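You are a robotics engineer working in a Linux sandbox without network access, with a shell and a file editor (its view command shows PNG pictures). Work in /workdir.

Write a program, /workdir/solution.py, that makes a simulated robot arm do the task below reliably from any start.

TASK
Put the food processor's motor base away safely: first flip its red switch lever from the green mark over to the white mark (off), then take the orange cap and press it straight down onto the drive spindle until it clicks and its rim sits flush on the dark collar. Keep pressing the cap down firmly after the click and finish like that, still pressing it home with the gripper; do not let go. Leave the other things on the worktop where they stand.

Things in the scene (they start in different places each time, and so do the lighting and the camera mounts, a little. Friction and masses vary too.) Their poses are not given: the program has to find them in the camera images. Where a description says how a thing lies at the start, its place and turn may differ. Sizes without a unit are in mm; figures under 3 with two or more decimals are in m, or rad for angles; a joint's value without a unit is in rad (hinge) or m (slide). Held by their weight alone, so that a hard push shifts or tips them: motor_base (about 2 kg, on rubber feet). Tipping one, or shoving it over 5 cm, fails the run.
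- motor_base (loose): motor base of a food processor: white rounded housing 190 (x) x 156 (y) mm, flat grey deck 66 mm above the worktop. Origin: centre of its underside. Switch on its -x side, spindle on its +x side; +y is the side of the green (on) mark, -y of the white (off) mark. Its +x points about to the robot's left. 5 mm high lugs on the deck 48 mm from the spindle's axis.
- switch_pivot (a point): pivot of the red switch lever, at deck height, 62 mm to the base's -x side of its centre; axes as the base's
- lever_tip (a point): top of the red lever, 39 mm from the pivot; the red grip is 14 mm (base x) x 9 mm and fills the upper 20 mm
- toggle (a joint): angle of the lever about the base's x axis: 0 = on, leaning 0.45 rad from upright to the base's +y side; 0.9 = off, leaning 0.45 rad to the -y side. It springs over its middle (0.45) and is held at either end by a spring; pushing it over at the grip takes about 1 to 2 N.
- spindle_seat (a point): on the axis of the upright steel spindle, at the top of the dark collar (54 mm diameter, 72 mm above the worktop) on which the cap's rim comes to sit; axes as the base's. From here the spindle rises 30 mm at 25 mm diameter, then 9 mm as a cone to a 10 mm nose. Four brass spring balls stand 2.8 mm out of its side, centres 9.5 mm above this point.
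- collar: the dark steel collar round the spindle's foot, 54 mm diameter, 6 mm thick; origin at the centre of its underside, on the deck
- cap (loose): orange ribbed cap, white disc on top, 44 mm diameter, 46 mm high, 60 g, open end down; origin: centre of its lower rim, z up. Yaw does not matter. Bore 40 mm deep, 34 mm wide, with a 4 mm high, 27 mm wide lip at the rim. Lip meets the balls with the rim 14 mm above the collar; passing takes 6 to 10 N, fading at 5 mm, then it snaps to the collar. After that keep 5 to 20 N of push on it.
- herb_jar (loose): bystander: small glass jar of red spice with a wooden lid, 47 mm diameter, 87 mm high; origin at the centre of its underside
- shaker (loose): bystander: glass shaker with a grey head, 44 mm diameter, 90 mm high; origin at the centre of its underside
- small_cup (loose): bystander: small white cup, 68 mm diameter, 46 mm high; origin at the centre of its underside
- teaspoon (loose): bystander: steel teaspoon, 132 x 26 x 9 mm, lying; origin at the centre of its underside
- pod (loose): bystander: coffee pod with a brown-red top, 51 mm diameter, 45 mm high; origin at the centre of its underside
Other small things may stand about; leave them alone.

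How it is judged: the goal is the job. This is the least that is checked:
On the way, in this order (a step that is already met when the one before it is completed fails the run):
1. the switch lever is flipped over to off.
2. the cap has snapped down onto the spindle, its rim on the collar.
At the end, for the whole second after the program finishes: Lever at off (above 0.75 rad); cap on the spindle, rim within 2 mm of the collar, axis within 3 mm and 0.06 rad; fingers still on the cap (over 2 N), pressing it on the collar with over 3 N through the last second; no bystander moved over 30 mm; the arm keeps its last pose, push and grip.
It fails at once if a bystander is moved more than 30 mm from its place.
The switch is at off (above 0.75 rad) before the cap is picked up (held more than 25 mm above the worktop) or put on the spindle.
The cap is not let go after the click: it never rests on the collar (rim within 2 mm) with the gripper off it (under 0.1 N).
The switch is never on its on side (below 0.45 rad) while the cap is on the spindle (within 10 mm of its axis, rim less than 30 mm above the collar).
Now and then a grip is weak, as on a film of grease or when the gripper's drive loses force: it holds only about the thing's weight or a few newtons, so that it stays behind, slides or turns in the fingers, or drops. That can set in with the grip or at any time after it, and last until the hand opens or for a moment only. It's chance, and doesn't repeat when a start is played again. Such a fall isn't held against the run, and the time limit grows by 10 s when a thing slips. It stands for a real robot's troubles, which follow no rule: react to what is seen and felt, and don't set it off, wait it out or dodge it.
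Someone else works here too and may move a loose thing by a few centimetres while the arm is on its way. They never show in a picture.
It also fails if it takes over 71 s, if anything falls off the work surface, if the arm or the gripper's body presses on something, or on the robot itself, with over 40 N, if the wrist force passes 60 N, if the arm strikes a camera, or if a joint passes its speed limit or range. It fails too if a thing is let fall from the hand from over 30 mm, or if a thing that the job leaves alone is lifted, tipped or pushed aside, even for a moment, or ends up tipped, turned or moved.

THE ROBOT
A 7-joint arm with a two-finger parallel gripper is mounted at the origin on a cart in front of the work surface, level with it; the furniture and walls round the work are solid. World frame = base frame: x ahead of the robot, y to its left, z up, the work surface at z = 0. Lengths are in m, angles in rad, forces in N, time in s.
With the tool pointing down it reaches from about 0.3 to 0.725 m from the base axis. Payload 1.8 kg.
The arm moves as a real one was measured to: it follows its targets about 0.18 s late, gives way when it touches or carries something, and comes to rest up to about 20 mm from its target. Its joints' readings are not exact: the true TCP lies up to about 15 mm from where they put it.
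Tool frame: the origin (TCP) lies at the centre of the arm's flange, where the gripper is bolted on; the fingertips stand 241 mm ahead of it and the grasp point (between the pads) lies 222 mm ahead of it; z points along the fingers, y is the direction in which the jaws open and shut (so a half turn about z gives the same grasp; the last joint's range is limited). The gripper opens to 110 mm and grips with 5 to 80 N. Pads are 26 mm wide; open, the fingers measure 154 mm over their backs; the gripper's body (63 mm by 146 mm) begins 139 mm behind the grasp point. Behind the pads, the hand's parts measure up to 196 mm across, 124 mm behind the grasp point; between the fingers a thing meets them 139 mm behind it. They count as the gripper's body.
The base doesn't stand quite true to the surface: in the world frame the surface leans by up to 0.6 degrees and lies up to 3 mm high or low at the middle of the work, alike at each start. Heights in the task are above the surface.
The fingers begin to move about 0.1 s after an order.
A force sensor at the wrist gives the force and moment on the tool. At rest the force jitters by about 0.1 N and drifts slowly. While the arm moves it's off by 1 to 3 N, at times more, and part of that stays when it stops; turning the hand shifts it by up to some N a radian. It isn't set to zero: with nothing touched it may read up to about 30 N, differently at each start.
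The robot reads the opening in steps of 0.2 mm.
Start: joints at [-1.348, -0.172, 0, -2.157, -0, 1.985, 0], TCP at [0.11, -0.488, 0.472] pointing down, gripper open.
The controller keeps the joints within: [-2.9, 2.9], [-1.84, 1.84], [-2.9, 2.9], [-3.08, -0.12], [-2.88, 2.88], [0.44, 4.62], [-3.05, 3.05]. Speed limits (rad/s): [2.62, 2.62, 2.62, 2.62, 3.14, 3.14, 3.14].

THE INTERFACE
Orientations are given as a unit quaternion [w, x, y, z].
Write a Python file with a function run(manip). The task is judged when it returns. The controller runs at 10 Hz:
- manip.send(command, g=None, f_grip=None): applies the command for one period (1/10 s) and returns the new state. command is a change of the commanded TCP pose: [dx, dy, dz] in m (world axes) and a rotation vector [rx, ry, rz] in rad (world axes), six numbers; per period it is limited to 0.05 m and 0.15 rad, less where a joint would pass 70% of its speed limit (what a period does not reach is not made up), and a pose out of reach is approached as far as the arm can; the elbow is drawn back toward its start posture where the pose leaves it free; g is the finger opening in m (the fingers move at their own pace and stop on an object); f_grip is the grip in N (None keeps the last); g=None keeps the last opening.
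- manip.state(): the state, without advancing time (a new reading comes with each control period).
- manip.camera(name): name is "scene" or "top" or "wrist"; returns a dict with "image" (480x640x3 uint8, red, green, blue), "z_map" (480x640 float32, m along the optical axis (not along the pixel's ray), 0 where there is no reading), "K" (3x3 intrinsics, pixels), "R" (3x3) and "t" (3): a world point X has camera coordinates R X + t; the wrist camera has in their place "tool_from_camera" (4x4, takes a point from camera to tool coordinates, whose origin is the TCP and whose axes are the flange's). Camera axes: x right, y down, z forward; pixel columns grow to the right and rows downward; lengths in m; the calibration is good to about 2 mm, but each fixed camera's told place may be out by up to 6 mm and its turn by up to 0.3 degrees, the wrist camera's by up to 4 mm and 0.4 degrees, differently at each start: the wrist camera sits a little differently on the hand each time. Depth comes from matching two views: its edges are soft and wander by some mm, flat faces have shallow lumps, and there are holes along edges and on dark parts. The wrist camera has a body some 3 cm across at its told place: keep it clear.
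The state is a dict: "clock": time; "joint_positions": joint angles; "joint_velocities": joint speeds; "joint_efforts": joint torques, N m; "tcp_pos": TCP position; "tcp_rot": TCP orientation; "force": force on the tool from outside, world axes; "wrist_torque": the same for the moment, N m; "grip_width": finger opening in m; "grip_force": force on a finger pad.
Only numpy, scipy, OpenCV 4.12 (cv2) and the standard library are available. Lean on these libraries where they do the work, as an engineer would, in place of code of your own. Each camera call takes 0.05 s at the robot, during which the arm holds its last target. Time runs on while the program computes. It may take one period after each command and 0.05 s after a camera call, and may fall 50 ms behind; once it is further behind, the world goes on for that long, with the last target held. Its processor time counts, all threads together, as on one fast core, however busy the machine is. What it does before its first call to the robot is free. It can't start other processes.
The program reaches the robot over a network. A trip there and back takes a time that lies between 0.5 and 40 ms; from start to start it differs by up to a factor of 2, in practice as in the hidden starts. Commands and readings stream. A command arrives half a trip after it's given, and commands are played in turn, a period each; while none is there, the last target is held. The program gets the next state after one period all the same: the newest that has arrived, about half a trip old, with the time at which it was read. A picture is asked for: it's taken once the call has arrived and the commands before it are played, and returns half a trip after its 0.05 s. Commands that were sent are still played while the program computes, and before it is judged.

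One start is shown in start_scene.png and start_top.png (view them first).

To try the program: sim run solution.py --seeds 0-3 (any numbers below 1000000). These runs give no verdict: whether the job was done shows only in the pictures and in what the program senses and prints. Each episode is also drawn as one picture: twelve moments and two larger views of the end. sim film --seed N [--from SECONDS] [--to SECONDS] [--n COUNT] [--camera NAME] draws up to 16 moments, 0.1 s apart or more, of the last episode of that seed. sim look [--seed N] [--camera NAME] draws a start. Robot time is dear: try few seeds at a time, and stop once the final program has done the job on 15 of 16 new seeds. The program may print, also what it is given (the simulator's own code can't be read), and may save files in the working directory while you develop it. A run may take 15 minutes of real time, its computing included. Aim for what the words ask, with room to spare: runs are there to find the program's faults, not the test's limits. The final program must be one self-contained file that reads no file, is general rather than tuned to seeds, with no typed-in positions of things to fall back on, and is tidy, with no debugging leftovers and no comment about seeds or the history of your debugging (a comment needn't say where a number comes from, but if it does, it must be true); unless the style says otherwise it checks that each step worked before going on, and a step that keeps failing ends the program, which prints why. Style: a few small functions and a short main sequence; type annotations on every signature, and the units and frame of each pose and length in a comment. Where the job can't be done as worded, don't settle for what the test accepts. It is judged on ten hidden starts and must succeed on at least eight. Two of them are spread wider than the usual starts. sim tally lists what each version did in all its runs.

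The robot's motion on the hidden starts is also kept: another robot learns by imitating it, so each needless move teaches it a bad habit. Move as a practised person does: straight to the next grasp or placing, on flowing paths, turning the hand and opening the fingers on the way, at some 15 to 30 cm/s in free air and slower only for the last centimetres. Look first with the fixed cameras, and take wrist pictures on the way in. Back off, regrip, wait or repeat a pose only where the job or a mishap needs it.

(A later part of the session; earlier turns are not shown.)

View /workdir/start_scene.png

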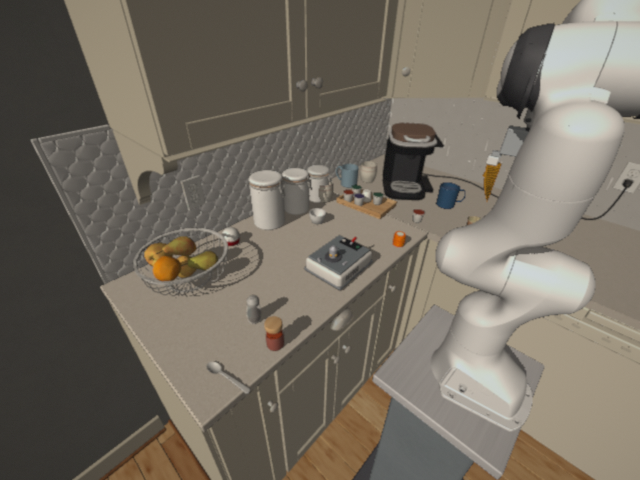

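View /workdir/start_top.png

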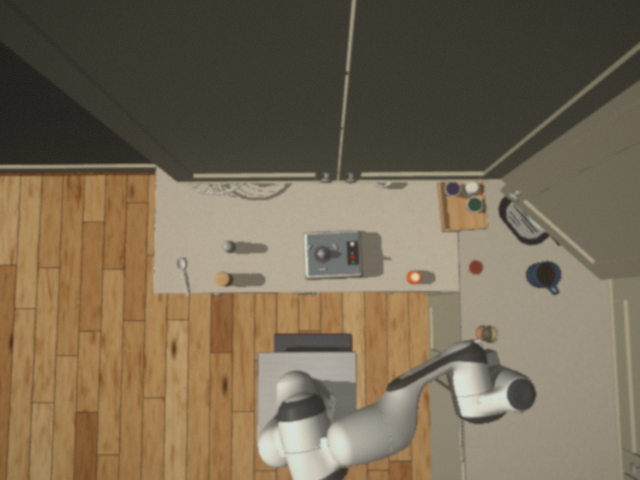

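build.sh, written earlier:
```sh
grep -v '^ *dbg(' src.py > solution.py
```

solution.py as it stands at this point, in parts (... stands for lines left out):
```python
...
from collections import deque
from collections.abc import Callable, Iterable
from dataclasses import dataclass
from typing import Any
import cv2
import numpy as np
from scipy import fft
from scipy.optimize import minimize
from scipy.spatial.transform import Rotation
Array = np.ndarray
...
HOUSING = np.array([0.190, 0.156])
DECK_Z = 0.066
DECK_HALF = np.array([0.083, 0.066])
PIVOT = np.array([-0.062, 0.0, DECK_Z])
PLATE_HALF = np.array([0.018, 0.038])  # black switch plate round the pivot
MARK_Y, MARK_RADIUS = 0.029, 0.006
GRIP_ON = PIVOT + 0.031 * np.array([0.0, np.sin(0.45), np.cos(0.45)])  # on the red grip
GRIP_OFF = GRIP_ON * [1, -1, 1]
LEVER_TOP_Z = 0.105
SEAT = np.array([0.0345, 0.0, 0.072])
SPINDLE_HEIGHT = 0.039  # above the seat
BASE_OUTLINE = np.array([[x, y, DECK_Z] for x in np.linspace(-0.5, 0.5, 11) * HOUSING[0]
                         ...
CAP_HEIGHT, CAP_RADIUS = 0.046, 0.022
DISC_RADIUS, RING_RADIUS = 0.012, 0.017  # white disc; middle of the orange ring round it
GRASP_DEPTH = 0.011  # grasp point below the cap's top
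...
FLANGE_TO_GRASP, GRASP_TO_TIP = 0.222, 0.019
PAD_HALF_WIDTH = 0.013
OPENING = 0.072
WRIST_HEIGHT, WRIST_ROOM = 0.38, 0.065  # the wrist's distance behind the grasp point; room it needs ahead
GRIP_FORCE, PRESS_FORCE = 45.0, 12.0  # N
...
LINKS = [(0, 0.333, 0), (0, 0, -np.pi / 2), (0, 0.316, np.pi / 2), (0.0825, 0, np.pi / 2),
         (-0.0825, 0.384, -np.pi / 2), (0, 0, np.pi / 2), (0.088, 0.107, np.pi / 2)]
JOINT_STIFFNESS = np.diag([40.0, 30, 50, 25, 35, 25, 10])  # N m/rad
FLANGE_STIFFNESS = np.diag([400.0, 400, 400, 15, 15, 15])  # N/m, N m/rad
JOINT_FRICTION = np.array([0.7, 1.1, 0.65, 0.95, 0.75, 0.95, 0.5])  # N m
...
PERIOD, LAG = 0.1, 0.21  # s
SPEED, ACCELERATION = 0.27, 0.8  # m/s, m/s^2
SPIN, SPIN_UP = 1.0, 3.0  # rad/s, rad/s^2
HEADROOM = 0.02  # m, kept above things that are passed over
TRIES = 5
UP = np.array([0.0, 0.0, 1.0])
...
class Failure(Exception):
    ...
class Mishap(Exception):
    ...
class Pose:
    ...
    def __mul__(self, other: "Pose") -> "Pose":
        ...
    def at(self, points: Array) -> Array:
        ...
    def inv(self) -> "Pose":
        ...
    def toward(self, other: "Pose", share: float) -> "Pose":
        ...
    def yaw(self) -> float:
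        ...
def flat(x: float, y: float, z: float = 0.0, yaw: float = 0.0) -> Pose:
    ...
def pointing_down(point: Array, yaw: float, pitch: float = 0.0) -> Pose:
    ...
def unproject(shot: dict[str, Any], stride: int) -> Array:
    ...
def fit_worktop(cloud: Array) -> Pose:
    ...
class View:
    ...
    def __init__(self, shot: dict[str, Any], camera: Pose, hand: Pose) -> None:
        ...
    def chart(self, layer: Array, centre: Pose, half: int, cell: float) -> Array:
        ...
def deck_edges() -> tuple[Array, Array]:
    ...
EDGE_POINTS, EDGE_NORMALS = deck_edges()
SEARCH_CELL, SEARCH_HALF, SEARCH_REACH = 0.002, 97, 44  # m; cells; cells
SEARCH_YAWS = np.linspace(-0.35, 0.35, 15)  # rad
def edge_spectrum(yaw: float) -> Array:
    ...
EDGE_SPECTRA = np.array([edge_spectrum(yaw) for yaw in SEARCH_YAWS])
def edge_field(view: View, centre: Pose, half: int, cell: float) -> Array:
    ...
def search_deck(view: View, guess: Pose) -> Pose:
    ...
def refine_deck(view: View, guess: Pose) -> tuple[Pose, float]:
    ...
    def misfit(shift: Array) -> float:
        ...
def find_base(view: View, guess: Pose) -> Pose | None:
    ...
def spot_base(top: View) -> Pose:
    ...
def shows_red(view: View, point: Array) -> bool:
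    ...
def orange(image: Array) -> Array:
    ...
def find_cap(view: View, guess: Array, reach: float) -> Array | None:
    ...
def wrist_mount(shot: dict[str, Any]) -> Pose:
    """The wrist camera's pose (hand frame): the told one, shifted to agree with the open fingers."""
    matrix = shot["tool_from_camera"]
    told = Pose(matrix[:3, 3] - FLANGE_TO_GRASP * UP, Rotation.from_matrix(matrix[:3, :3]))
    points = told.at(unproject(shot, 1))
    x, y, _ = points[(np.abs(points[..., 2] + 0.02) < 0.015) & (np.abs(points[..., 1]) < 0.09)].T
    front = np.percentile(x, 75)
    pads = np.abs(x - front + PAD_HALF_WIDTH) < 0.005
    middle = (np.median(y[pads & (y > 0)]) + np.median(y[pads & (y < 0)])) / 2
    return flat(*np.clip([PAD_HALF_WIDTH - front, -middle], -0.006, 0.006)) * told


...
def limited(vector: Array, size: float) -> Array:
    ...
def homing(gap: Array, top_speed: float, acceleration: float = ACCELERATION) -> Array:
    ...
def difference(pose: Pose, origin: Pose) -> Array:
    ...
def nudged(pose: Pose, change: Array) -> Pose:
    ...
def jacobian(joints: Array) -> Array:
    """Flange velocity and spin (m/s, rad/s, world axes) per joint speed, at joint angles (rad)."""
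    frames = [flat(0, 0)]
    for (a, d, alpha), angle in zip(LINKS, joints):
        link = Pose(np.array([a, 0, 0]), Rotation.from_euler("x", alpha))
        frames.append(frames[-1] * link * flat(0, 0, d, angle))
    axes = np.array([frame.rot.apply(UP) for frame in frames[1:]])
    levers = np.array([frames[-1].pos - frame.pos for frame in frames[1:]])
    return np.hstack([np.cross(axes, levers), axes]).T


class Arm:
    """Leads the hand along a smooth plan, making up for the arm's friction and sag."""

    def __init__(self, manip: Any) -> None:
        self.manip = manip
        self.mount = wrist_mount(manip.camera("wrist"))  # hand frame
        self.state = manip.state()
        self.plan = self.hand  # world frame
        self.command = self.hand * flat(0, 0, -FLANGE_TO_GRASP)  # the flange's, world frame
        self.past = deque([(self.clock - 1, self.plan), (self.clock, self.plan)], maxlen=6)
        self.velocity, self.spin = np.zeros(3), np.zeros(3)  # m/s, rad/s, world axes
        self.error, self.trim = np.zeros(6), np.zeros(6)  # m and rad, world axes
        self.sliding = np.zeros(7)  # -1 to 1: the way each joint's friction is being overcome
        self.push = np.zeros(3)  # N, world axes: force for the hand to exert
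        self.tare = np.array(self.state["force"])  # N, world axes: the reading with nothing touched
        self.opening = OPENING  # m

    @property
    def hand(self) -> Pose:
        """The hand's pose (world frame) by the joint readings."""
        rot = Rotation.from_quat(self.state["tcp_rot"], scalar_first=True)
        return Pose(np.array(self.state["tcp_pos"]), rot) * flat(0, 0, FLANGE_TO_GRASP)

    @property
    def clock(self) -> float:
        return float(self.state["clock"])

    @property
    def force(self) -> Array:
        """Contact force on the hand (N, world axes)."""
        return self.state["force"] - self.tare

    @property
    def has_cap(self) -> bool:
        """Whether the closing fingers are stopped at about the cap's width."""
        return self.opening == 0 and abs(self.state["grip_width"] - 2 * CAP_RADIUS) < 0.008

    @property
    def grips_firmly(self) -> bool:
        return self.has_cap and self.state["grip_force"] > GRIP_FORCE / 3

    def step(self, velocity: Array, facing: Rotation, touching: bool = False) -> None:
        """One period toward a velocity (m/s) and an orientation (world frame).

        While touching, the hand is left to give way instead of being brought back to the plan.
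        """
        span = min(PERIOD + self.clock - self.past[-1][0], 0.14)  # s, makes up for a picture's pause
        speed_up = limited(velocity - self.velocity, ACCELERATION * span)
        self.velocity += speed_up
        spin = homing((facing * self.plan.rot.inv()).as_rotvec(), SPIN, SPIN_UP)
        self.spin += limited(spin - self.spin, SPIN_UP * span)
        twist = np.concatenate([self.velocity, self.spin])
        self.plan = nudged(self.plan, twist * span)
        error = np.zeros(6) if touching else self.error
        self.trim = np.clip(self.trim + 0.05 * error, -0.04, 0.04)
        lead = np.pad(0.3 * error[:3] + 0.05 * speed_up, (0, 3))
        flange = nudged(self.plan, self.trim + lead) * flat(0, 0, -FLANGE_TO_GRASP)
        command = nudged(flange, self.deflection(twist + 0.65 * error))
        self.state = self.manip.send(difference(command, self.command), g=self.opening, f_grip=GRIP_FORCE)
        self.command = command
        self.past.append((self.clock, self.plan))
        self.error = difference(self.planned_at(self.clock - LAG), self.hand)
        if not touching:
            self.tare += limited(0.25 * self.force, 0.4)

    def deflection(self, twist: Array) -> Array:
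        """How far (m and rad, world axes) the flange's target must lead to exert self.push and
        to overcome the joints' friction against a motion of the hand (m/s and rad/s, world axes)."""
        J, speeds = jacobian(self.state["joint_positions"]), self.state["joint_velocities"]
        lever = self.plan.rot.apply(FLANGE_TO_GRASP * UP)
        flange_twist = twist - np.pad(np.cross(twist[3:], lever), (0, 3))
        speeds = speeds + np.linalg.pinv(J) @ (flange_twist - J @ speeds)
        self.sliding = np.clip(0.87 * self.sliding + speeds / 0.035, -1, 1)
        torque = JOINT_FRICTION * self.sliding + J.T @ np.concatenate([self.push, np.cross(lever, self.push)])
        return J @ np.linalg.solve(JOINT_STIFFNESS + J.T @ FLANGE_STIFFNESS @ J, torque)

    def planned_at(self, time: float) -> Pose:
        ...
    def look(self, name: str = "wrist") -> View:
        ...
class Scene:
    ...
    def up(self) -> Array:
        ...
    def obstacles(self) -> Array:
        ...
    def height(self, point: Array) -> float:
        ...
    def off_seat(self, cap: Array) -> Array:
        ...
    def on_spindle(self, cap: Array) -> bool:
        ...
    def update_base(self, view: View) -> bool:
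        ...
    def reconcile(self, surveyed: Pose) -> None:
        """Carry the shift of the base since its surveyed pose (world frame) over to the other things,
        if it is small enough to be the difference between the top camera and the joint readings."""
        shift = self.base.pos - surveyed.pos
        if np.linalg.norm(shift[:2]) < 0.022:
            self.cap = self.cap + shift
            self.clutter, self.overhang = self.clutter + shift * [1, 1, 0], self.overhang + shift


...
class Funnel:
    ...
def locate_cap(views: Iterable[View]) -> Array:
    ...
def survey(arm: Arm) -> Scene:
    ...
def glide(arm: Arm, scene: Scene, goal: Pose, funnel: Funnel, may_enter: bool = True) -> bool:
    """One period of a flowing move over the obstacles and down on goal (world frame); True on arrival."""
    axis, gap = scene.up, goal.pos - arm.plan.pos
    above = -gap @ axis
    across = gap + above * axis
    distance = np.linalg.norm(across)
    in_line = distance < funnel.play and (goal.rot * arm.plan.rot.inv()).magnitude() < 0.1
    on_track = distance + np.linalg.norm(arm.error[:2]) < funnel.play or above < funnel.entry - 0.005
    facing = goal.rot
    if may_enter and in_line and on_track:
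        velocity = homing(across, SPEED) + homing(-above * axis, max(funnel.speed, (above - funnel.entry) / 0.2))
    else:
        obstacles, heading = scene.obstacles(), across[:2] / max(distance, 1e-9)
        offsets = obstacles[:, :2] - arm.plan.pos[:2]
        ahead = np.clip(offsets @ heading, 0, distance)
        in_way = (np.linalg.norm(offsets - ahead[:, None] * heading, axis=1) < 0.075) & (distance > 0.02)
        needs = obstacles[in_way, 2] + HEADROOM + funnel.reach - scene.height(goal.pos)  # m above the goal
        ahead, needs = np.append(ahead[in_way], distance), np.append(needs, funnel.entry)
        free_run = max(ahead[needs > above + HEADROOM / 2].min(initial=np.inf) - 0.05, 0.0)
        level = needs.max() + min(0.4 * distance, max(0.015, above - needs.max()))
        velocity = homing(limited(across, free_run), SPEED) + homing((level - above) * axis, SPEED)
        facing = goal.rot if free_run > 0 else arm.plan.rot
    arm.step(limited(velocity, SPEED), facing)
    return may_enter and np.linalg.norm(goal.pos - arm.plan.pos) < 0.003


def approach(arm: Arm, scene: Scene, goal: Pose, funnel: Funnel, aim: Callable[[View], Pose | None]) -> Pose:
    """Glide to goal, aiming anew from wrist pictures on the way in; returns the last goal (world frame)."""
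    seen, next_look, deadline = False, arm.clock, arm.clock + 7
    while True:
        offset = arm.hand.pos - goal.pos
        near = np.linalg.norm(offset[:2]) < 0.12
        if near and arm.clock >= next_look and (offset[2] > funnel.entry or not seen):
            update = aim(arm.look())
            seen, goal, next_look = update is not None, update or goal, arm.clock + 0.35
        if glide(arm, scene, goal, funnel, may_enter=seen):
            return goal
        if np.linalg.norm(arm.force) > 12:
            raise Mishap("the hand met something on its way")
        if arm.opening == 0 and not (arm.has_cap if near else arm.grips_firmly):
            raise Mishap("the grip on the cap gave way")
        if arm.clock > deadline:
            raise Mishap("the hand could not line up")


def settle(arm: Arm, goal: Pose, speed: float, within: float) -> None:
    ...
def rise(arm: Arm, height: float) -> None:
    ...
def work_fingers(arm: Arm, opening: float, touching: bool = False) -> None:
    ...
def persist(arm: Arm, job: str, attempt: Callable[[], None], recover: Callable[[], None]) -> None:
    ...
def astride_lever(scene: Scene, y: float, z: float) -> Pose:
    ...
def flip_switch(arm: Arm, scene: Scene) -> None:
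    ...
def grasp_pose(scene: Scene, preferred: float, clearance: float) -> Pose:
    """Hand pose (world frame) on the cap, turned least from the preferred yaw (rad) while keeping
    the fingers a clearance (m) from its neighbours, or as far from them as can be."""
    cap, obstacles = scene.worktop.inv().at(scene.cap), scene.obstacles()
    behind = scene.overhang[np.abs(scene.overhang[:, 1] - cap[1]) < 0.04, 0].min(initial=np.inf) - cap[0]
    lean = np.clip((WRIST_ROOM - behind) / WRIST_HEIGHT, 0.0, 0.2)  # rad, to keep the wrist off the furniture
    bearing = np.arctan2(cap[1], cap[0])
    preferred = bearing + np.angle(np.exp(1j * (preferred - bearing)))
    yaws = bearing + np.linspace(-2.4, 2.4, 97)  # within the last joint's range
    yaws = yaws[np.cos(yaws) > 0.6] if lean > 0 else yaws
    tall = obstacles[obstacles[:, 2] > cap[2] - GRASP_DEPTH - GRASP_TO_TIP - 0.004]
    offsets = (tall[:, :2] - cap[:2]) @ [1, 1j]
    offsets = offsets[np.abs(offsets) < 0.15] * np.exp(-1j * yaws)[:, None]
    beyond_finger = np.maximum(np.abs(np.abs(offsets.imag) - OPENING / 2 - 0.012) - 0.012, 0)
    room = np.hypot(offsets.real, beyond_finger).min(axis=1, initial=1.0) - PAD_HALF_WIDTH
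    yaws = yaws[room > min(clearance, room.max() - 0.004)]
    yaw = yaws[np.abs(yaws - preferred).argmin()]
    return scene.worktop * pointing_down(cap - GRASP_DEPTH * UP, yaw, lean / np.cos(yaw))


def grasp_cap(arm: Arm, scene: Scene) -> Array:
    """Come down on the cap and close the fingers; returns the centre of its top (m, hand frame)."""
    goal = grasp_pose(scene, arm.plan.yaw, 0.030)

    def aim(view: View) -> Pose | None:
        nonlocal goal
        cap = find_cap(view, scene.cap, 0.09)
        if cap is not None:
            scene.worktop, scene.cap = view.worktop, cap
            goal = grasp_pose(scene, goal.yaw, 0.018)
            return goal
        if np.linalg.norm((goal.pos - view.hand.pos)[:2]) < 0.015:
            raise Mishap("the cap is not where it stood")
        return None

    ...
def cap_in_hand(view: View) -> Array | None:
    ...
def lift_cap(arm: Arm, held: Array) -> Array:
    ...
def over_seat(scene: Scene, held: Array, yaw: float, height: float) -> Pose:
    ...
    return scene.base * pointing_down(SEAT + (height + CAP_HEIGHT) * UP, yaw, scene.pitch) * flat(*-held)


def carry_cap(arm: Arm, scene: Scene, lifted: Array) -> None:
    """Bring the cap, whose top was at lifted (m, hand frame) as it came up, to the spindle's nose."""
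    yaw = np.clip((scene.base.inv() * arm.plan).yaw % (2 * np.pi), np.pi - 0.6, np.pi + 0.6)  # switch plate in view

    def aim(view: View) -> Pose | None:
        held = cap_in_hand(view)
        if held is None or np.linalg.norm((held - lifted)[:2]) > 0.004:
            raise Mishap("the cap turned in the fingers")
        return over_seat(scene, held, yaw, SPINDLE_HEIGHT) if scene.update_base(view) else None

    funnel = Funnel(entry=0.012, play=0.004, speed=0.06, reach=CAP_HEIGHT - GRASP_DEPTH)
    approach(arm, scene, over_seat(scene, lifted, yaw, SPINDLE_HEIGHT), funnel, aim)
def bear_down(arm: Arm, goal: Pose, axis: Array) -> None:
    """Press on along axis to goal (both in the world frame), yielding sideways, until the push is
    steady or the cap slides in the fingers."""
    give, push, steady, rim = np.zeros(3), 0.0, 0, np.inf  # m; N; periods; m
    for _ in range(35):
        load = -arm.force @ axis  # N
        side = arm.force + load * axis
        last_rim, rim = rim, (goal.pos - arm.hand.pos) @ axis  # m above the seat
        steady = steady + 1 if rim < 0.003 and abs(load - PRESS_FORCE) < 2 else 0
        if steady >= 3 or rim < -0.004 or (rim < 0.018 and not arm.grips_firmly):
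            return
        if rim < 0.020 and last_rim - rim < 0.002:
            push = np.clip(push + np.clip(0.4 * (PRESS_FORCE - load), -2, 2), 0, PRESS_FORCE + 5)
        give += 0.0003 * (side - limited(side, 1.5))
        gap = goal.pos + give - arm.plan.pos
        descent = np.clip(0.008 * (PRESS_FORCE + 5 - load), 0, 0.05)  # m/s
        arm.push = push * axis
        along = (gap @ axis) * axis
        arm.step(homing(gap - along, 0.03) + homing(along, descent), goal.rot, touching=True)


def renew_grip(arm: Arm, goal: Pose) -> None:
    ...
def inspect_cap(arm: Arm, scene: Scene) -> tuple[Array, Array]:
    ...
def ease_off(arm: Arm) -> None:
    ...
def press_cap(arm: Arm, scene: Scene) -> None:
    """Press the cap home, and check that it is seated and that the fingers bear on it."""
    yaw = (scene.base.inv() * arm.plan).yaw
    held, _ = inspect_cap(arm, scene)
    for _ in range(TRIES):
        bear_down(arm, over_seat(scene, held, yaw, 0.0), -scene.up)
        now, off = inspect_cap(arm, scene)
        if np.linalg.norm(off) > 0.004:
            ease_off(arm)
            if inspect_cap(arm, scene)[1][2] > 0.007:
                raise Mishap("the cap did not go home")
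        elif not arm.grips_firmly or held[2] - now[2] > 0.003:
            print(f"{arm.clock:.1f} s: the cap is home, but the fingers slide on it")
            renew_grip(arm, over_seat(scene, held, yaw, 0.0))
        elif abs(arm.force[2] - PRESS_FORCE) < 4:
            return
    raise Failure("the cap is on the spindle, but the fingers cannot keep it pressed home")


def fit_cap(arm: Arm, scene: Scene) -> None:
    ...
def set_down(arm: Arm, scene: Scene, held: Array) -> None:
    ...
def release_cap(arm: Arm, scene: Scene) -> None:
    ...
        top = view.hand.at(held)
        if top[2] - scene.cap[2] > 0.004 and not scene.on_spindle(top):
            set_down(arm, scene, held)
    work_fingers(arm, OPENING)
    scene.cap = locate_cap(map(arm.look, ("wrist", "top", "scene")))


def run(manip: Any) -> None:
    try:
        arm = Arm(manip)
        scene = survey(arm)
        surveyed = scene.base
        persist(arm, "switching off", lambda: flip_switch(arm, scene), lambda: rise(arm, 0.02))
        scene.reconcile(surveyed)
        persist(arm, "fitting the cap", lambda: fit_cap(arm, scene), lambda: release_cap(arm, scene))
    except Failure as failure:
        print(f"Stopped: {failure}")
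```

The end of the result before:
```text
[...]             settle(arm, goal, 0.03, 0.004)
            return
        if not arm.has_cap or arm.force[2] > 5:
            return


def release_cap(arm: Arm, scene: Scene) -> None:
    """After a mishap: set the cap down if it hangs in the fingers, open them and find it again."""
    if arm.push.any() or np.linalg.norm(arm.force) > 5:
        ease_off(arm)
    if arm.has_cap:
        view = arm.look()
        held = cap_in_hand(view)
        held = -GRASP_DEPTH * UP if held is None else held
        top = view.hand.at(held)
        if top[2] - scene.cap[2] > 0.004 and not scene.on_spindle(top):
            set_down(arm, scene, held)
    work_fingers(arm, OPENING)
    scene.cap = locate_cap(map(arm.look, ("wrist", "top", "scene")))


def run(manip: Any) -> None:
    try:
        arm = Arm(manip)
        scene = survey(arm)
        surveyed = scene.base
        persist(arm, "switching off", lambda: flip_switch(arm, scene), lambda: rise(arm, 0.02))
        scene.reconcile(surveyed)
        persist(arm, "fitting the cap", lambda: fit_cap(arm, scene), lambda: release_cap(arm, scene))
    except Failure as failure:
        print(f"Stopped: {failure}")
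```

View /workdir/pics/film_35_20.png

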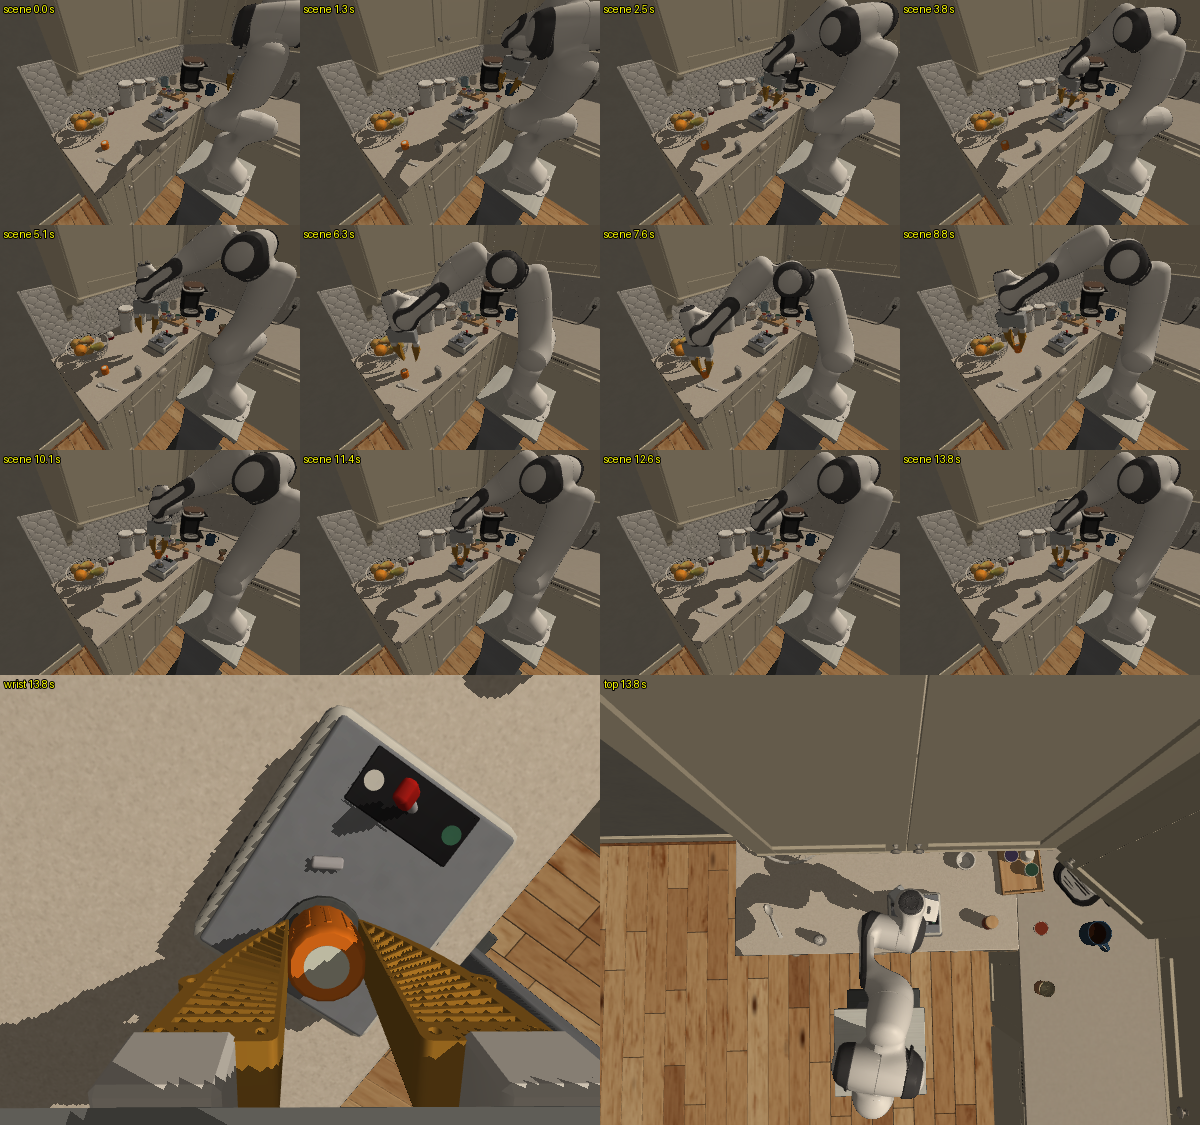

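```bash
cd /workdir; python3 - <<'E'
s=open('src.py').read()
def R(a,b):
    global s
    assert s.count(a)==1,(a,s.count(a)); s=s.replace(a,b)
R('''    axis, gap = scene.up, goal.pos - arm.plan.pos
    above = -gap @ axis
    across = gap + above * axis
''','''    axis, gap = scene.up, goal.pos - arm.plan.pos
    above = -gap @ axis  # m
    across = gap + above * axis  # m, world axes
''')
R('''        ahead = np.clip(offsets @ heading, 0, distance)
''','''        ahead = np.clip(offsets @ heading, 0, distance)  # m along the way; the corridor is 75 mm to each side
''')
R('''min(initial=np.inf) - 0.05, 0.0)
        level = needs.max() + min(0.4 * distance, max(0.015, above - needs.max()))
''','''min(initial=np.inf) - 0.05, 0.0)  # m
        level = needs.max() + min(0.4 * distance, max(0.015, above - needs.max()))  # m above the goal
''')
R('''def approach(arm: Arm, scene: Scene, goal: Pose, funnel: Funnel, aim: Callable[[View], Pose | None]) -> Pose:
    """Glide to goal, aiming anew from wrist pictures on the way in; returns the last goal (world frame)."""''',
'''def approach(arm: Arm, scene: Scene, goal: Pose, funnel: Funnel, aim: Callable[[View], Pose | None]) -> None:
    """Glide to goal (world frame), aiming anew from wrist pictures over the last 12 cm.

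    The hand stays above the funnel's entry unless the latest picture gave aim a goal.
    """''')
R('''may_enter=seen):
            return goal
''','''may_enter=seen):
            return
''')
R("if np.linalg.norm(arm.force) > 12:","if np.linalg.norm(arm.force) > 12:  # N")
R("lead = np.pad(0.3 * error[:3] + 0.05 * speed_up, (0, 3))","lead = np.pad(0.3 * error[:3] + 0.05 * speed_up, (0, 3))  # m, world axes")
R("self.tare += limited(0.25 * self.force, 0.4)","self.tare += limited(0.25 * self.force, 0.4)  # follows the sensor's drift, but not a contact")
R("self.sliding = np.clip(0.87 * self.sliding + speeds / 0.035, -1, 1)","self.sliding = np.clip(0.87 * self.sliding + speeds / 0.035, -1, 1)  # builds up with speed, fades at rest")
R("give += 0.0003 * (side - limited(side, 1.5))","give += 0.0003 * (side - limited(side, 1.5))  # 0.3 mm for each N beyond 1.5 N")
R("- PAD_HALF_WIDTH\n    yaws","- PAD_HALF_WIDTH  # m, for each yaw\n    yaws")
R("min(initial=np.inf) - cap[0]\n","min(initial=np.inf) - cap[0]  # m\n")
R("yaws = yaws[np.cos(yaws) > 0.6] if lean > 0 else yaws","yaws = yaws[np.cos(yaws) > 0.6] if lean > 0 else yaws  # the hand can lean only about its jaws' axis")
R('''        if np.linalg.norm(off) > 0.004:
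            ease_off(arm)
''','''        if np.linalg.norm(off) > 0.004:
            ease_off(arm)  # a cap on the point of snapping must not be let go
''')
R('''def run(manip: Any) -> None:
''','''def run(manip: Any) -> None:
    """Do the job; on return the arm keeps its grip and its push on the cap."""
''')
R('''    def aim(view: View) -> Pose | None:
        nonlocal goal
''','''    def aim(view: View) -> Pose | None:
        """The grasp (world frame) on the cap as this picture shows it."""
        nonlocal goal
''')
R('''    def aim(view: View) -> Pose | None:
        held = cap_in_hand''','''    def aim(view: View) -> Pose | None:
        """The hand pose (world frame) that lines the cap up with the spindle, both as this picture shows them."""
        held = cap_in_hand''')
R('''    def clock(self) -> float:
''','''    def clock(self) -> float:
        """Time (s) of the latest state."""
''')
R('''    def grips_firmly(self) -> bool:
''','''    def grips_firmly(self) -> bool:
        """Whether the fingers also squeeze it with a good part of the ordered force."""
''')
R("    front = np.percentile(x, 75)\n","    front = np.percentile(x, 75)  # m, the fingers' side that faces the camera\n")
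R("+ np.median(y[pads & (y < 0)])) / 2\n","+ np.median(y[pads & (y < 0)])) / 2  # m, between the pads\n")
R("if np.linalg.norm(shift[:2]) < 0.022:","if np.linalg.norm(shift[:2]) < 0.022:  # m")
open('src.py','w').write(s)
E
sh build.sh; awk 'length>120' solution.py; sed -n '1,/^def glide/p' solution.py; (sed 's/0.38, 0.065/0.38, 0.22/' src.py; cat harness.py) > dev_lean.py; sim run dev_lean.py --seeds 25-25
```

```text
"""Switch the food processor's motor base off, then press its cap onto the spindle.

Lengths are in m, angles in rad, forces in N and times in s. Frames:
  world    the robot's base frame, as the joint readings give it
  worktop  the world frame, levelled picture by picture so that the worktop is z = 0
  base     the motor base: origin at the centre of its underside, +x toward the spindle
  hand     the tool's axes, with the origin at the grasp point between the pads
"""
from collections import deque
from collections.abc import Callable, Iterable
from dataclasses import dataclass
from typing import Any

import cv2
import numpy as np
from scipy import fft
from scipy.optimize import minimize
from scipy.spatial.transform import Rotation

Array = np.ndarray

# Motor base (m, base frame).
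HOUSING = np.array([0.190, 0.156])
DECK_Z = 0.066
DECK_HALF = np.array([0.083, 0.066])
PIVOT = np.array([-0.062, 0.0, DECK_Z])
PLATE_HALF = np.array([0.018, 0.038])  # black switch plate round the pivot
MARK_Y, MARK_RADIUS = 0.029, 0.006
GRIP_ON = PIVOT + 0.031 * np.array([0.0, np.sin(0.45), np.cos(0.45)])  # on the red grip
GRIP_OFF = GRIP_ON * [1, -1, 1]
LEVER_TOP_Z = 0.105
SEAT = np.array([0.0345, 0.0, 0.072])
SPINDLE_HEIGHT = 0.039  # above the seat
BASE_OUTLINE = np.array([[x, y, DECK_Z] for x in np.linspace(-0.5, 0.5, 11) * HOUSING[0]
                         for y in np.linspace(-0.5, 0.5, 9) * HOUSING[1]]
                        + [SEAT + [0, 0, SPINDLE_HEIGHT], [PIVOT[0], -0.017, LEVER_TOP_Z]])

# Cap (m).
CAP_HEIGHT, CAP_RADIUS = 0.046, 0.022
DISC_RADIUS, RING_RADIUS = 0.012, 0.017  # white disc; middle of the orange ring round it
GRASP_DEPTH = 0.011  # grasp point below the cap's top

# Hand (m, hand frame).
FLANGE_TO_GRASP, GRASP_TO_TIP = 0.222, 0.019
PAD_HALF_WIDTH = 0.013
OPENING = 0.072
WRIST_HEIGHT, WRIST_ROOM = 0.38, 0.065  # the wrist's distance behind the grasp point; room it needs ahead
GRIP_FORCE, PRESS_FORCE = 45.0, 12.0  # N

# Arm: modified Denavit-Hartenberg rows (a m, d m, alpha rad); springs and friction of its drives.
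LINKS = [(0, 0.333, 0), (0, 0, -np.pi / 2), (0, 0.316, np.pi / 2), (0.0825, 0, np.pi / 2),
         (-0.0825, 0.384, -np.pi / 2), (0, 0, np.pi / 2), (0.088, 0.107, np.pi / 2)]
JOINT_STIFFNESS = np.diag([40.0, 30, 50, 25, 35, 25, 10])  # N m/rad
FLANGE_STIFFNESS = np.diag([400.0, 400, 400, 15, 15, 15])  # N/m, N m/rad
JOINT_FRICTION = np.array([0.7, 1.1, 0.65, 0.95, 0.75, 0.95, 0.5])  # N m

# Motion.
PERIOD, LAG = 0.1, 0.21  # s
SPEED, ACCELERATION = 0.27, 0.8  # m/s, m/s^2
SPIN, SPIN_UP = 1.0, 3.0  # rad/s, rad/s^2
HEADROOM = 0.02  # m, kept above things that are passed over
TRIES = 5

UP = np.array([0.0, 0.0, 1.0])
cv2.setNumThreads(1)


class Failure(Exception):
    """The job cannot be finished; the message says why."""


class Mishap(Exception):
    """A step went wrong and is worth another try; the message says how."""


@dataclass(frozen=True)
class Pose:
    """A rigid transform: position (m) and orientation of one frame in another."""
    pos: Array
    rot: Rotation

    def __mul__(self, other: "Pose") -> "Pose":
        return Pose(self.at(other.pos), self.rot * other.rot)

    def at(self, points: Array) -> Array:
        """Points (m) of this frame, expressed in the outer frame."""
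        return points @ self.rot.as_matrix().T + self.pos

    def inv(self) -> "Pose":
        return Pose(-self.rot.inv().apply(self.pos), self.rot.inv())

    def toward(self, other: "Pose", share: float) -> "Pose":
        """The pose a share (0 to 1) of the way to other."""
        turn = Rotation.from_rotvec(share * (other.rot * self.rot.inv()).as_rotvec())
        return Pose(self.pos + share * (other.pos - self.pos), turn * self.rot)

    @property
    def yaw(self) -> float:
        """Heading (rad) of the x axis in the outer frame."""
        x_axis = self.rot.as_matrix()[:, 0]
        return float(np.arctan2(x_axis[1], x_axis[0]))


def flat(x: float, y: float, z: float = 0.0, yaw: float = 0.0) -> Pose:
    """An upright pose at (x, y, z) m, turned by yaw rad."""
    return Pose(np.array([x, y, z]), Rotation.from_rotvec(yaw * UP))


def pointing_down(point: Array, yaw: float, pitch: float = 0.0) -> Pose:
    """A hand pose at point (m): fingers down, camera toward yaw (rad), wrist leaning back by pitch (rad)."""
    return Pose(point, Rotation.from_euler("yxz", [pitch, np.pi, yaw]))


# ---------------------------------------------------------------- seeing

def unproject(shot: dict[str, Any], stride: int) -> Array:
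    """Every stride-th pixel of a picture as a point (m, camera frame), NaN without depth."""
    K, z = shot["K"], shot["z_map"][::stride, ::stride]
    v, u = np.indices(z.shape, sparse=True)
    z = np.where(z > 0, z, np.nan)
    return np.dstack([(stride * u - K[0, 2]) / K[0, 0] * z, (stride * v - K[1, 2]) / K[1, 1] * z, z])


def fit_worktop(cloud: Array) -> Pose:
    """The worktop frame in the world frame, from a cloud (m, world frame)."""
    points = cloud[(np.abs(cloud[..., 2]) < 0.035) & (np.linalg.norm(cloud[..., :2], axis=-1) < 0.9)]
    design = np.column_stack([points[:, :2], np.ones(len(points))])
    inliers = np.ones(len(points), bool)
    for band in (0.015, 0.008, 0.005, 0.004, 0.004):  # m
        plane = np.linalg.lstsq(design[inliers], points[inliers, 2], rcond=None)[0]
        inliers = np.abs(design @ plane - points[:, 2]) < band
    return Pose(plane[2] * UP, Rotation.from_rotvec([plane[1], -plane[0], 0.0]))


class View:
    """One colour and depth picture, levelled on the worktop."""

    def __init__(self, shot: dict[str, Any], camera: Pose, hand: Pose) -> None:
        """camera, hand: their poses (world frame) when the picture was taken."""
        cloud = unproject(shot, 2)
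        self.image, self.K, self.hand = shot["image"], shot["K"], hand
        self.worktop = fit_worktop(camera.at(cloud[::4, ::4]))  # world frame
        self.camera = self.worktop.inv() * camera  # worktop frame
        self.points = self.camera.at(cloud).astype(np.float32)  # m, worktop frame, half size
        self.height = cv2.resize(self.points[..., 2], None, fx=2, fy=2, interpolation=cv2.INTER_NEAREST)

    def chart(self, layer: Array, centre: Pose, half: int, cell: float) -> Array:
        """A layer of the picture redrawn on the xy plane of centre (worktop frame).

        The chart reaches half cells of cell m to each side; columns run along x, rows along y.
        """
        plane = self.camera.inv() * centre
        axes = plane.rot.as_matrix()[:, :2] * cell
        homography = self.K @ np.column_stack([axes, plane.pos - half * axes.sum(axis=1)])
        return cv2.warpPerspective(layer, homography, (2 * half + 1,) * 2,
                                   flags=cv2.INTER_LINEAR | cv2.WARP_INVERSE_MAP,
                                   borderMode=cv2.BORDER_REPLICATE)


def deck_edges() -> tuple[Array, Array]:
    """Points (m, base frame) on the deck's edges and their dark-to-bright normals, as x + iy."""
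    points, normals = [], []
    sides = [(PIVOT[0], PLATE_HALF, normal, 40) for normal in (1, 1j, -1j)]
    sides += [(0.0, DECK_HALF, normal, 20) for normal in (1, -1, 1j, -1j)]
    for centre, half, normal, count in sides:
        side = normal * (1 + 1j * np.linspace(-0.9, 0.9, count))
        points.append(centre + side.real * half[0] + 1j * side.imag * half[1])
        normals.append(np.full(count, normal))
    circle = np.exp(2j * np.pi * np.arange(30) / 30)
    for mark_y in (MARK_Y, -MARK_Y):
        points.append(PIVOT[0] + 1j * mark_y + MARK_RADIUS * circle)
        normals.append(-circle)
    return np.concatenate(points), np.concatenate(normals)


EDGE_POINTS, EDGE_NORMALS = deck_edges()
SEARCH_CELL, SEARCH_HALF, SEARCH_REACH = 0.002, 97, 44  # m; cells; cells
SEARCH_YAWS = np.linspace(-0.35, 0.35, 15)  # rad


def edge_spectrum(yaw: float) -> Array:
    """Fourier transform of the deck's edges turned by yaw rad, for matching by correlation."""
    cells = np.round(EDGE_POINTS * np.exp(1j * yaw) / SEARCH_CELL)
    template = np.zeros((2 * SEARCH_HALF + 1,) * 2, np.complex64)
    np.add.at(template, (cells.imag.astype(int), cells.real.astype(int)), EDGE_NORMALS * np.exp(1j * yaw))
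    return fft.fft2(template).conj()


EDGE_SPECTRA = np.array([edge_spectrum(yaw) for yaw in SEARCH_YAWS])


def edge_field(view: View, centre: Pose, half: int, cell: float) -> Array:
    """Brightness gradients (x + iy) on a chart (see View.chart), evened out across light and shade."""
    grey = view.chart(cv2.cvtColor(view.image, cv2.COLOR_RGB2GRAY), centre, half, cell)
    bright = cv2.GaussianBlur(np.log(grey.astype(np.float32) + 8), (0, 0), 1.2)
    gradient = cv2.Sobel(bright, cv2.CV_32F, 1, 0) + 1j * cv2.Sobel(bright, cv2.CV_32F, 0, 1)
    gradient[view.chart(view.height, centre, half, cell) > DECK_Z + 0.015] = 0
    return gradient / np.hypot(np.abs(gradient), 1)


def search_deck(view: View, guess: Pose) -> Pose:
    """The best match of the deck within 9 cm and 0.35 rad of guess (both in the worktop frame)."""
    field = edge_field(view, guess, SEARCH_HALF, SEARCH_CELL)
    near = slice(SEARCH_HALF - SEARCH_REACH, SEARCH_HALF + SEARCH_REACH + 1)
    scores = fft.ifft2(fft.fft2(field) * EDGE_SPECTRA).real[:, near, near]
    turn, row, column = np.unravel_index(scores.argmax(), scores.shape)
    shift = (np.array([column, row]) - SEARCH_REACH) * SEARCH_CELL
    return guess * flat(*shift, yaw=SEARCH_YAWS[turn])


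def refine_deck(view: View, guess: Pose) -> tuple[Pose, float]:
    """The deck's pose near guess (both in the worktop frame), and how well its edges match (0 to 1)."""
    cell, half = 0.0007, 140  # m; cells
    field = edge_field(view, guess, half, cell)
    channels = cv2.GaussianBlur(cv2.merge([field.real, field.imag]), (0, 0), 1.5)

    def misfit(shift: Array) -> float:
        """shift: x and y in cells, yaw in hundredths of a rad."""
        turn = np.exp(0.01j * shift[2])
        cells = EDGE_POINTS[None] * turn / cell + complex(*shift[:2] + half)
        found = cv2.remap(channels, np.float32(cells.real), np.float32(cells.imag), cv2.INTER_CUBIC)
        return -np.mean((found[0] @ [1, -1j] * EDGE_NORMALS * turn).real)

    best = minimize(misfit, np.zeros(3), method="Nelder-Mead",
                    options={"initial_simplex": np.eye(4, 3), "xatol": 0.05, "fatol": 1e-3})
    return guess * flat(*best.x[:2] * cell, yaw=best.x[2] / 100), -best.fun


def find_base(view: View, guess: Pose) -> Pose | None:
    """The motor base's pose near guess (both in the world frame), or None if too little of it shows."""
    near = view.worktop.inv() * guess
    deck, match = refine_deck(view, search_deck(view, flat(*near.pos[:2], DECK_Z, near.yaw)))
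    return view.worktop * deck * flat(0, 0, -DECK_Z) if match > 0.2 else None


def spot_base(top: View) -> Pose:
    """The motor base's rough pose (world frame) from its outline in the top camera."""
    at_deck = (np.abs(top.points[..., 2] - DECK_Z) < 0.02) & (np.linalg.norm(top.points, axis=-1) < 0.8)
    count, labels = cv2.connectedComponents(at_deck.astype(np.uint8), connectivity=4)
    boxes = [cv2.minAreaRect(top.points[labels == label][:, :2].copy()) for label in range(1, count)]
    errors = [np.abs(np.sort(size)[::-1] - HOUSING).max() for _, size, _ in boxes]
    if min(errors, default=np.inf) > 0.05:
        raise Failure("the motor base is not to be seen on the worktop")
    centre, (length, width), degrees = boxes[int(np.argmin(errors))]
    yaw = np.radians(degrees + 90 * (length < width)) % np.pi  # its +x is to the robot's left
    return top.worktop * flat(*centre, yaw=yaw)


def shows_red(view: View, point: Array) -> bool:
    """Whether the picture is lever-red at a point (m, world frame)."""
    patch = view.chart(view.image, flat(*view.worktop.inv().at(point)), 4, 0.001)
    hue, saturation, _ = cv2.split(cv2.cvtColor(patch, cv2.COLOR_RGB2HSV))
    return bool(np.mean(((hue < 7) | (hue > 170)) & (saturation > 100)) > 0.3)


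def orange(image: Array) -> Array:
    """Saturation (0 to 255) where the hue is orange, else 0."""
    hue, saturation, _ = cv2.split(cv2.cvtColor(image, cv2.COLOR_RGB2HSV))
    return saturation * ((hue >= 4) & (hue <= 26))


def find_cap(view: View, guess: Array, reach: float) -> Array | None:
    """Centre of the cap's white disc within reach m of guess (both m, world frame), or None."""
    cell = 0.001 if reach < 0.2 else 0.002  # m
    half, ring = round((reach + CAP_RADIUS) / cell), round(RING_RADIUS / cell)  # cells
    centre = flat(*view.worktop.inv().at(guess))
    colour = cv2.blur(orange(view.chart(view.image, centre, half, cell)), (3, 3))
    heights = view.chart(view.height, centre, half, cell)
    radii = np.hypot(*np.ogrid[-ring:ring + 1, -ring:ring + 1])
    circle, core = np.abs(radii - ring) < 0.5, radii < ring / 3
    contrast = cv2.subtract(cv2.erode(colour, np.uint8(circle)), cv2.dilate(colour, np.uint8(core)))
    contrast[~(np.abs(heights - centre.pos[2]) < 0.03)] = 0
    _, score, _, (column, row) = cv2.minMaxLoc(contrast[ring:-ring, ring:-ring])
    if score < 35:
        return None
    window = np.s_[row:row + 2 * ring + 1, column:column + 2 * ring + 1]
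    colour, heights = colour[window], heights[window]
    disc = (radii < ring) & (colour < (np.median(colour[circle]) + np.median(colour[core])) / 2)
    rows, columns = np.nonzero(disc)
    seen = centre.at(cell * np.array([columns.mean() + column - half, rows.mean() + row - half, 0.0]))
    ray = seen - view.camera.pos
    stretch = (np.nanmedian(heights[disc]) - view.camera.pos[2]) / ray[2]
    radius = np.sqrt(disc.sum() / np.pi) * cell * stretch
    return view.worktop.at(view.camera.pos + stretch * ray) if abs(radius - DISC_RADIUS) < 2 * cell else None


def wrist_mount(shot: dict[str, Any]) -> Pose:
    """The wrist camera's pose (hand frame): the told one, shifted to agree with the open fingers."""
    matrix = shot["tool_from_camera"]
    told = Pose(matrix[:3, 3] - FLANGE_TO_GRASP * UP, Rotation.from_matrix(matrix[:3, :3]))
    points = told.at(unproject(shot, 1))
    x, y, _ = points[(np.abs(points[..., 2] + 0.02) < 0.015) & (np.abs(points[..., 1]) < 0.09)].T
    front = np.percentile(x, 75)  # m, the fingers' side that faces the camera
    pads = np.abs(x - front + PAD_HALF_WIDTH) < 0.005
    middle = (np.median(y[pads & (y > 0)]) + np.median(y[pads & (y < 0)])) / 2  # m, between the pads
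    return flat(*np.clip([PAD_HALF_WIDTH - front, -middle], -0.006, 0.006)) * told


# ---------------------------------------------------------------- moving

def limited(vector: Array, size: float) -> Array:
    """The vector, shortened to size if it is longer."""
    return vector * min(1.0, size / max(float(np.linalg.norm(vector)), 1e-12))


def homing(gap: Array, top_speed: float, acceleration: float = ACCELERATION) -> Array:
    """The velocity (m/s or rad/s) that closes a gap (m or rad) and brakes smoothly into its end."""
    return limited(gap / 0.15, min(top_speed, np.sqrt(acceleration * np.linalg.norm(gap))))


def difference(pose: Pose, origin: Pose) -> Array:
    """Shift (m) and rotation vector (rad) from origin to pose, in their common outer frame."""
    return np.concatenate([pose.pos - origin.pos, (pose.rot * origin.rot.inv()).as_rotvec()])


def nudged(pose: Pose, change: Array) -> Pose:
    """The pose after a shift (m) and a rotation vector (rad), both in its outer frame."""
    return Pose(pose.pos + change[:3], Rotation.from_rotvec(change[3:]) * pose.rot)


def jacobian(joints: Array) -> Array:
    """Flange velocity and spin (m/s, rad/s, world axes) per joint speed, at joint angles (rad)."""
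    frames = [flat(0, 0)]
    for (a, d, alpha), angle in zip(LINKS, joints):
        link = Pose(np.array([a, 0, 0]), Rotation.from_euler("x", alpha))
        frames.append(frames[-1] * link * flat(0, 0, d, angle))
    axes = np.array([frame.rot.apply(UP) for frame in frames[1:]])
    levers = np.array([frames[-1].pos - frame.pos for frame in frames[1:]])
    return np.hstack([np.cross(axes, levers), axes]).T


class Arm:
    """Leads the hand along a smooth plan, making up for the arm's friction and sag."""

    def __init__(self, manip: Any) -> None:
        self.manip = manip
        self.mount = wrist_mount(manip.camera("wrist"))  # hand frame
        self.state = manip.state()
        self.plan = self.hand  # world frame
        self.command = self.hand * flat(0, 0, -FLANGE_TO_GRASP)  # the flange's, world frame
        self.past = deque([(self.clock - 1, self.plan), (self.clock, self.plan)], maxlen=6)
        self.velocity, self.spin = np.zeros(3), np.zeros(3)  # m/s, rad/s, world axes
        self.error, self.trim = np.zeros(6), np.zeros(6)  # m and rad, world axes
        self.sliding = np.zeros(7)  # -1 to 1: the way each joint's friction is being overcome
        self.push = np.zeros(3)  # N, world axes: force for the hand to exert
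        self.tare = np.array(self.state["force"])  # N, world axes: the reading with nothing touched
        self.opening = OPENING  # m

    @property
    def hand(self) -> Pose:
        """The hand's pose (world frame) by the joint readings."""
        rot = Rotation.from_quat(self.state["tcp_rot"], scalar_first=True)
        return Pose(np.array(self.state["tcp_pos"]), rot) * flat(0, 0, FLANGE_TO_GRASP)

    @property
    def clock(self) -> float:
        """Time (s) of the latest state."""
        return float(self.state["clock"])

    @property
    def force(self) -> Array:
        """Contact force on the hand (N, world axes)."""
        return self.state["force"] - self.tare

    @property
    def has_cap(self) -> bool:
        """Whether the closing fingers are stopped at about the cap's width."""
        return self.opening == 0 and abs(self.state["grip_width"] - 2 * CAP_RADIUS) < 0.008

    @property
    def grips_firmly(self) -> bool:
        """Whether the fingers also squeeze it with a good part of the ordered force."""
        return self.has_cap and self.state["grip_force"] > GRIP_FORCE / 3

    def step(self, velocity: Array, facing: Rotation, touching: bool = False) -> None:
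        """One period toward a velocity (m/s) and an orientation (world frame).

        While touching, the hand is left to give way instead of being brought back to the plan.
        """
        span = min(PERIOD + self.clock - self.past[-1][0], 0.14)  # s, makes up for a picture's pause
        speed_up = limited(velocity - self.velocity, ACCELERATION * span)
        self.velocity += speed_up
        spin = homing((facing * self.plan.rot.inv()).as_rotvec(), SPIN, SPIN_UP)
        self.spin += limited(spin - self.spin, SPIN_UP * span)
        twist = np.concatenate([self.velocity, self.spin])
        self.plan = nudged(self.plan, twist * span)
        error = np.zeros(6) if touching else self.error
        self.trim = np.clip(self.trim + 0.05 * error, -0.04, 0.04)
        lead = np.pad(0.3 * error[:3] + 0.05 * speed_up, (0, 3))  # m, world axes
        flange = nudged(self.plan, self.trim + lead) * flat(0, 0, -FLANGE_TO_GRASP)
        command = nudged(flange, self.deflection(twist + 0.65 * error))
        self.state = self.manip.send(difference(command, self.command), g=self.opening, f_grip=GRIP_FORCE)
        self.command = command
        self.past.append((self.clock, self.plan))
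        self.error = difference(self.planned_at(self.clock - LAG), self.hand)
        if not touching:
            self.tare += limited(0.25 * self.force, 0.4)  # follows the sensor's drift, but not a contact

    def deflection(self, twist: Array) -> Array:
        """How far (m and rad, world axes) the flange's target must lead to exert self.push and
        to overcome the joints' friction against a motion of the hand (m/s and rad/s, world axes)."""
        J, speeds = jacobian(self.state["joint_positions"]), self.state["joint_velocities"]
        lever = self.plan.rot.apply(FLANGE_TO_GRASP * UP)
        flange_twist = twist - np.pad(np.cross(twist[3:], lever), (0, 3))
        speeds = speeds + np.linalg.pinv(J) @ (flange_twist - J @ speeds)
        self.sliding = np.clip(0.87 * self.sliding + speeds / 0.035, -1, 1)  # builds up with speed, fades at rest
        torque = JOINT_FRICTION * self.sliding + J.T @ np.concatenate([self.push, np.cross(lever, self.push)])
        return J @ np.linalg.solve(JOINT_STIFFNESS + J.T @ FLANGE_STIFFNESS @ J, torque)

    def planned_at(self, time: float) -> Pose:
        """Where the plan (world frame) stood at a recent time (s)."""
        place = np.interp(time, [stamp for stamp, _ in self.past], range(len(self.past)))
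        index = min(int(place), len(self.past) - 2)
        return self.past[index][1].toward(self.past[index + 1][1], place - index)

    def look(self, name: str = "wrist") -> View:
        """A picture from a camera; it is taken 0.05 s before the state that follows it."""
        before, then = self.hand, self.clock
        shot = self.manip.camera(name)
        self.state = self.manip.state()
        hand = self.hand.toward(before, 0.05 / max(self.clock - then, 0.05))
        if name == "wrist":
            return View(shot, hand * self.mount, hand)
        return View(shot, Pose(shot["t"], Rotation.from_matrix(shot["R"])).inv(), hand)


@dataclass
class Scene:
    """What is known of the things on the worktop."""
    worktop: Pose  # world frame, by the latest picture
    base: Pose  # world frame
    cap: Array  # m, world frame: centre of its top, where it last stood
    clutter: Array  # m, worktop frame: points on all that stands up, except the base and the cap
    overhang: Array  # m, worktop frame: points on the furniture behind the work, at wrist height
    pitch: float = 0.0  # rad, the hand's lean from the held cap's axis (see pointing_down)

    @property
    def up(self) -> Array:
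        """The worktop's normal (world axes)."""
        return self.worktop.rot.apply(UP)

    def obstacles(self) -> Array:
        """Points (m, worktop frame) on the clutter and on the base."""
        return np.vstack([self.clutter, (self.worktop.inv() * self.base).at(BASE_OUTLINE)])

    def height(self, point: Array) -> float:
        """Height (m) of a point (m, world frame) above the worktop."""
        return float(self.worktop.inv().at(point)[2])

    def off_seat(self, cap: Array) -> Array:
        """How far (m, base axes) the rim is from the seat, for a cap whose top is at cap (m, world frame)."""
        return self.base.inv().at(cap) - SEAT - CAP_HEIGHT * UP

    def on_spindle(self, cap: Array) -> bool:
        """Whether a cap whose top is at cap (m, world frame) is over the spindle's shank."""
        off = self.off_seat(cap)
        return np.linalg.norm(off[:2]) < 0.008 and off[2] < 0.022

    def update_base(self, view: View) -> bool:
        """Take the base's pose from a wrist picture; False if it could not be made out."""
        base = find_base(view, self.base)
        if base is not None:
            self.worktop, self.base = view.worktop, base
        return base is not None

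    def reconcile(self, surveyed: Pose) -> None:
        """Carry the shift of the base since its surveyed pose (world frame) over to the other things,
        if it is small enough to be the difference between the top camera and the joint readings."""
        shift = self.base.pos - surveyed.pos
        if np.linalg.norm(shift[:2]) < 0.022:  # m
            self.cap = self.cap + shift
            self.clutter, self.overhang = self.clutter + shift * [1, 1, 0], self.overhang + shift


@dataclass(frozen=True)
class Funnel:
    """How the hand comes down on a goal."""
    entry: float  # m above the goal, below which the hand must be in line with it
    play: float  # m, how far off that line it may be
    speed: float  # m/s below the entry
    reach: float = GRASP_TO_TIP  # m that the hand, or what it holds, reaches below the grasp point


def locate_cap(views: Iterable[View]) -> Array:
    """The top (m, world frame) of the cap standing on the worktop or the base, in the first view to show it."""
    for view in views:
        for level in (0.0, SEAT[2]):
            cap = find_cap(view, view.worktop.at((level + CAP_HEIGHT) * UP), 0.75)
            if cap is not None:
                return cap
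    raise Failure("no camera sees the cap standing upright; it may have tipped over or fallen off")


def survey(arm: Arm) -> Scene:
    """Find the base, the cap and whatever else stands about with the fixed cameras."""
    top = arm.look("top")
    base = spot_base(top)
    cap = locate_cap(top if name == "top" else arm.look(name) for name in ("top", "scene"))
    heights = cv2.medianBlur(np.nan_to_num(top.points[..., 2]), 3)
    points = top.points[(heights > 0.018) & (np.abs(top.points[..., 2] - heights) < 0.02)]
    on_cap = np.linalg.norm(points[:, :2] - cap[:2], axis=1) < CAP_RADIUS + 0.010
    on_base = np.all(np.abs(base.inv().at(points)[:, :2]) < HOUSING / 2 + 0.010, axis=1)
    clutter = points[(points[:, 2] < 0.18) & ~on_cap & ~on_base]
    overhang = points[(np.abs(points[:, 2] - 0.55) < 0.1) & (points[:, 0] > base.pos[0])]
    return Scene(top.worktop, base, cap, clutter, overhang)


def glide(arm: Arm, scene: Scene, goal: Pose, funnel: Funnel, may_enter: bool = True) -> bool:
seed 25: ran (12.77 s, 0.35 s of it while the program computed)
  peaks (forces smoothed over 0.04 s; joint_speed as a share of its limit): {'wrist_N': 12.58, 'joint_speed': 0.25}
  printed:
    4.0 s: switching off: done
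    11.5 s: fitting the cap: done
    log 385ffda6
seed 25 drawn, picture: /workdir/pics/film_37_25.png
1 run
```

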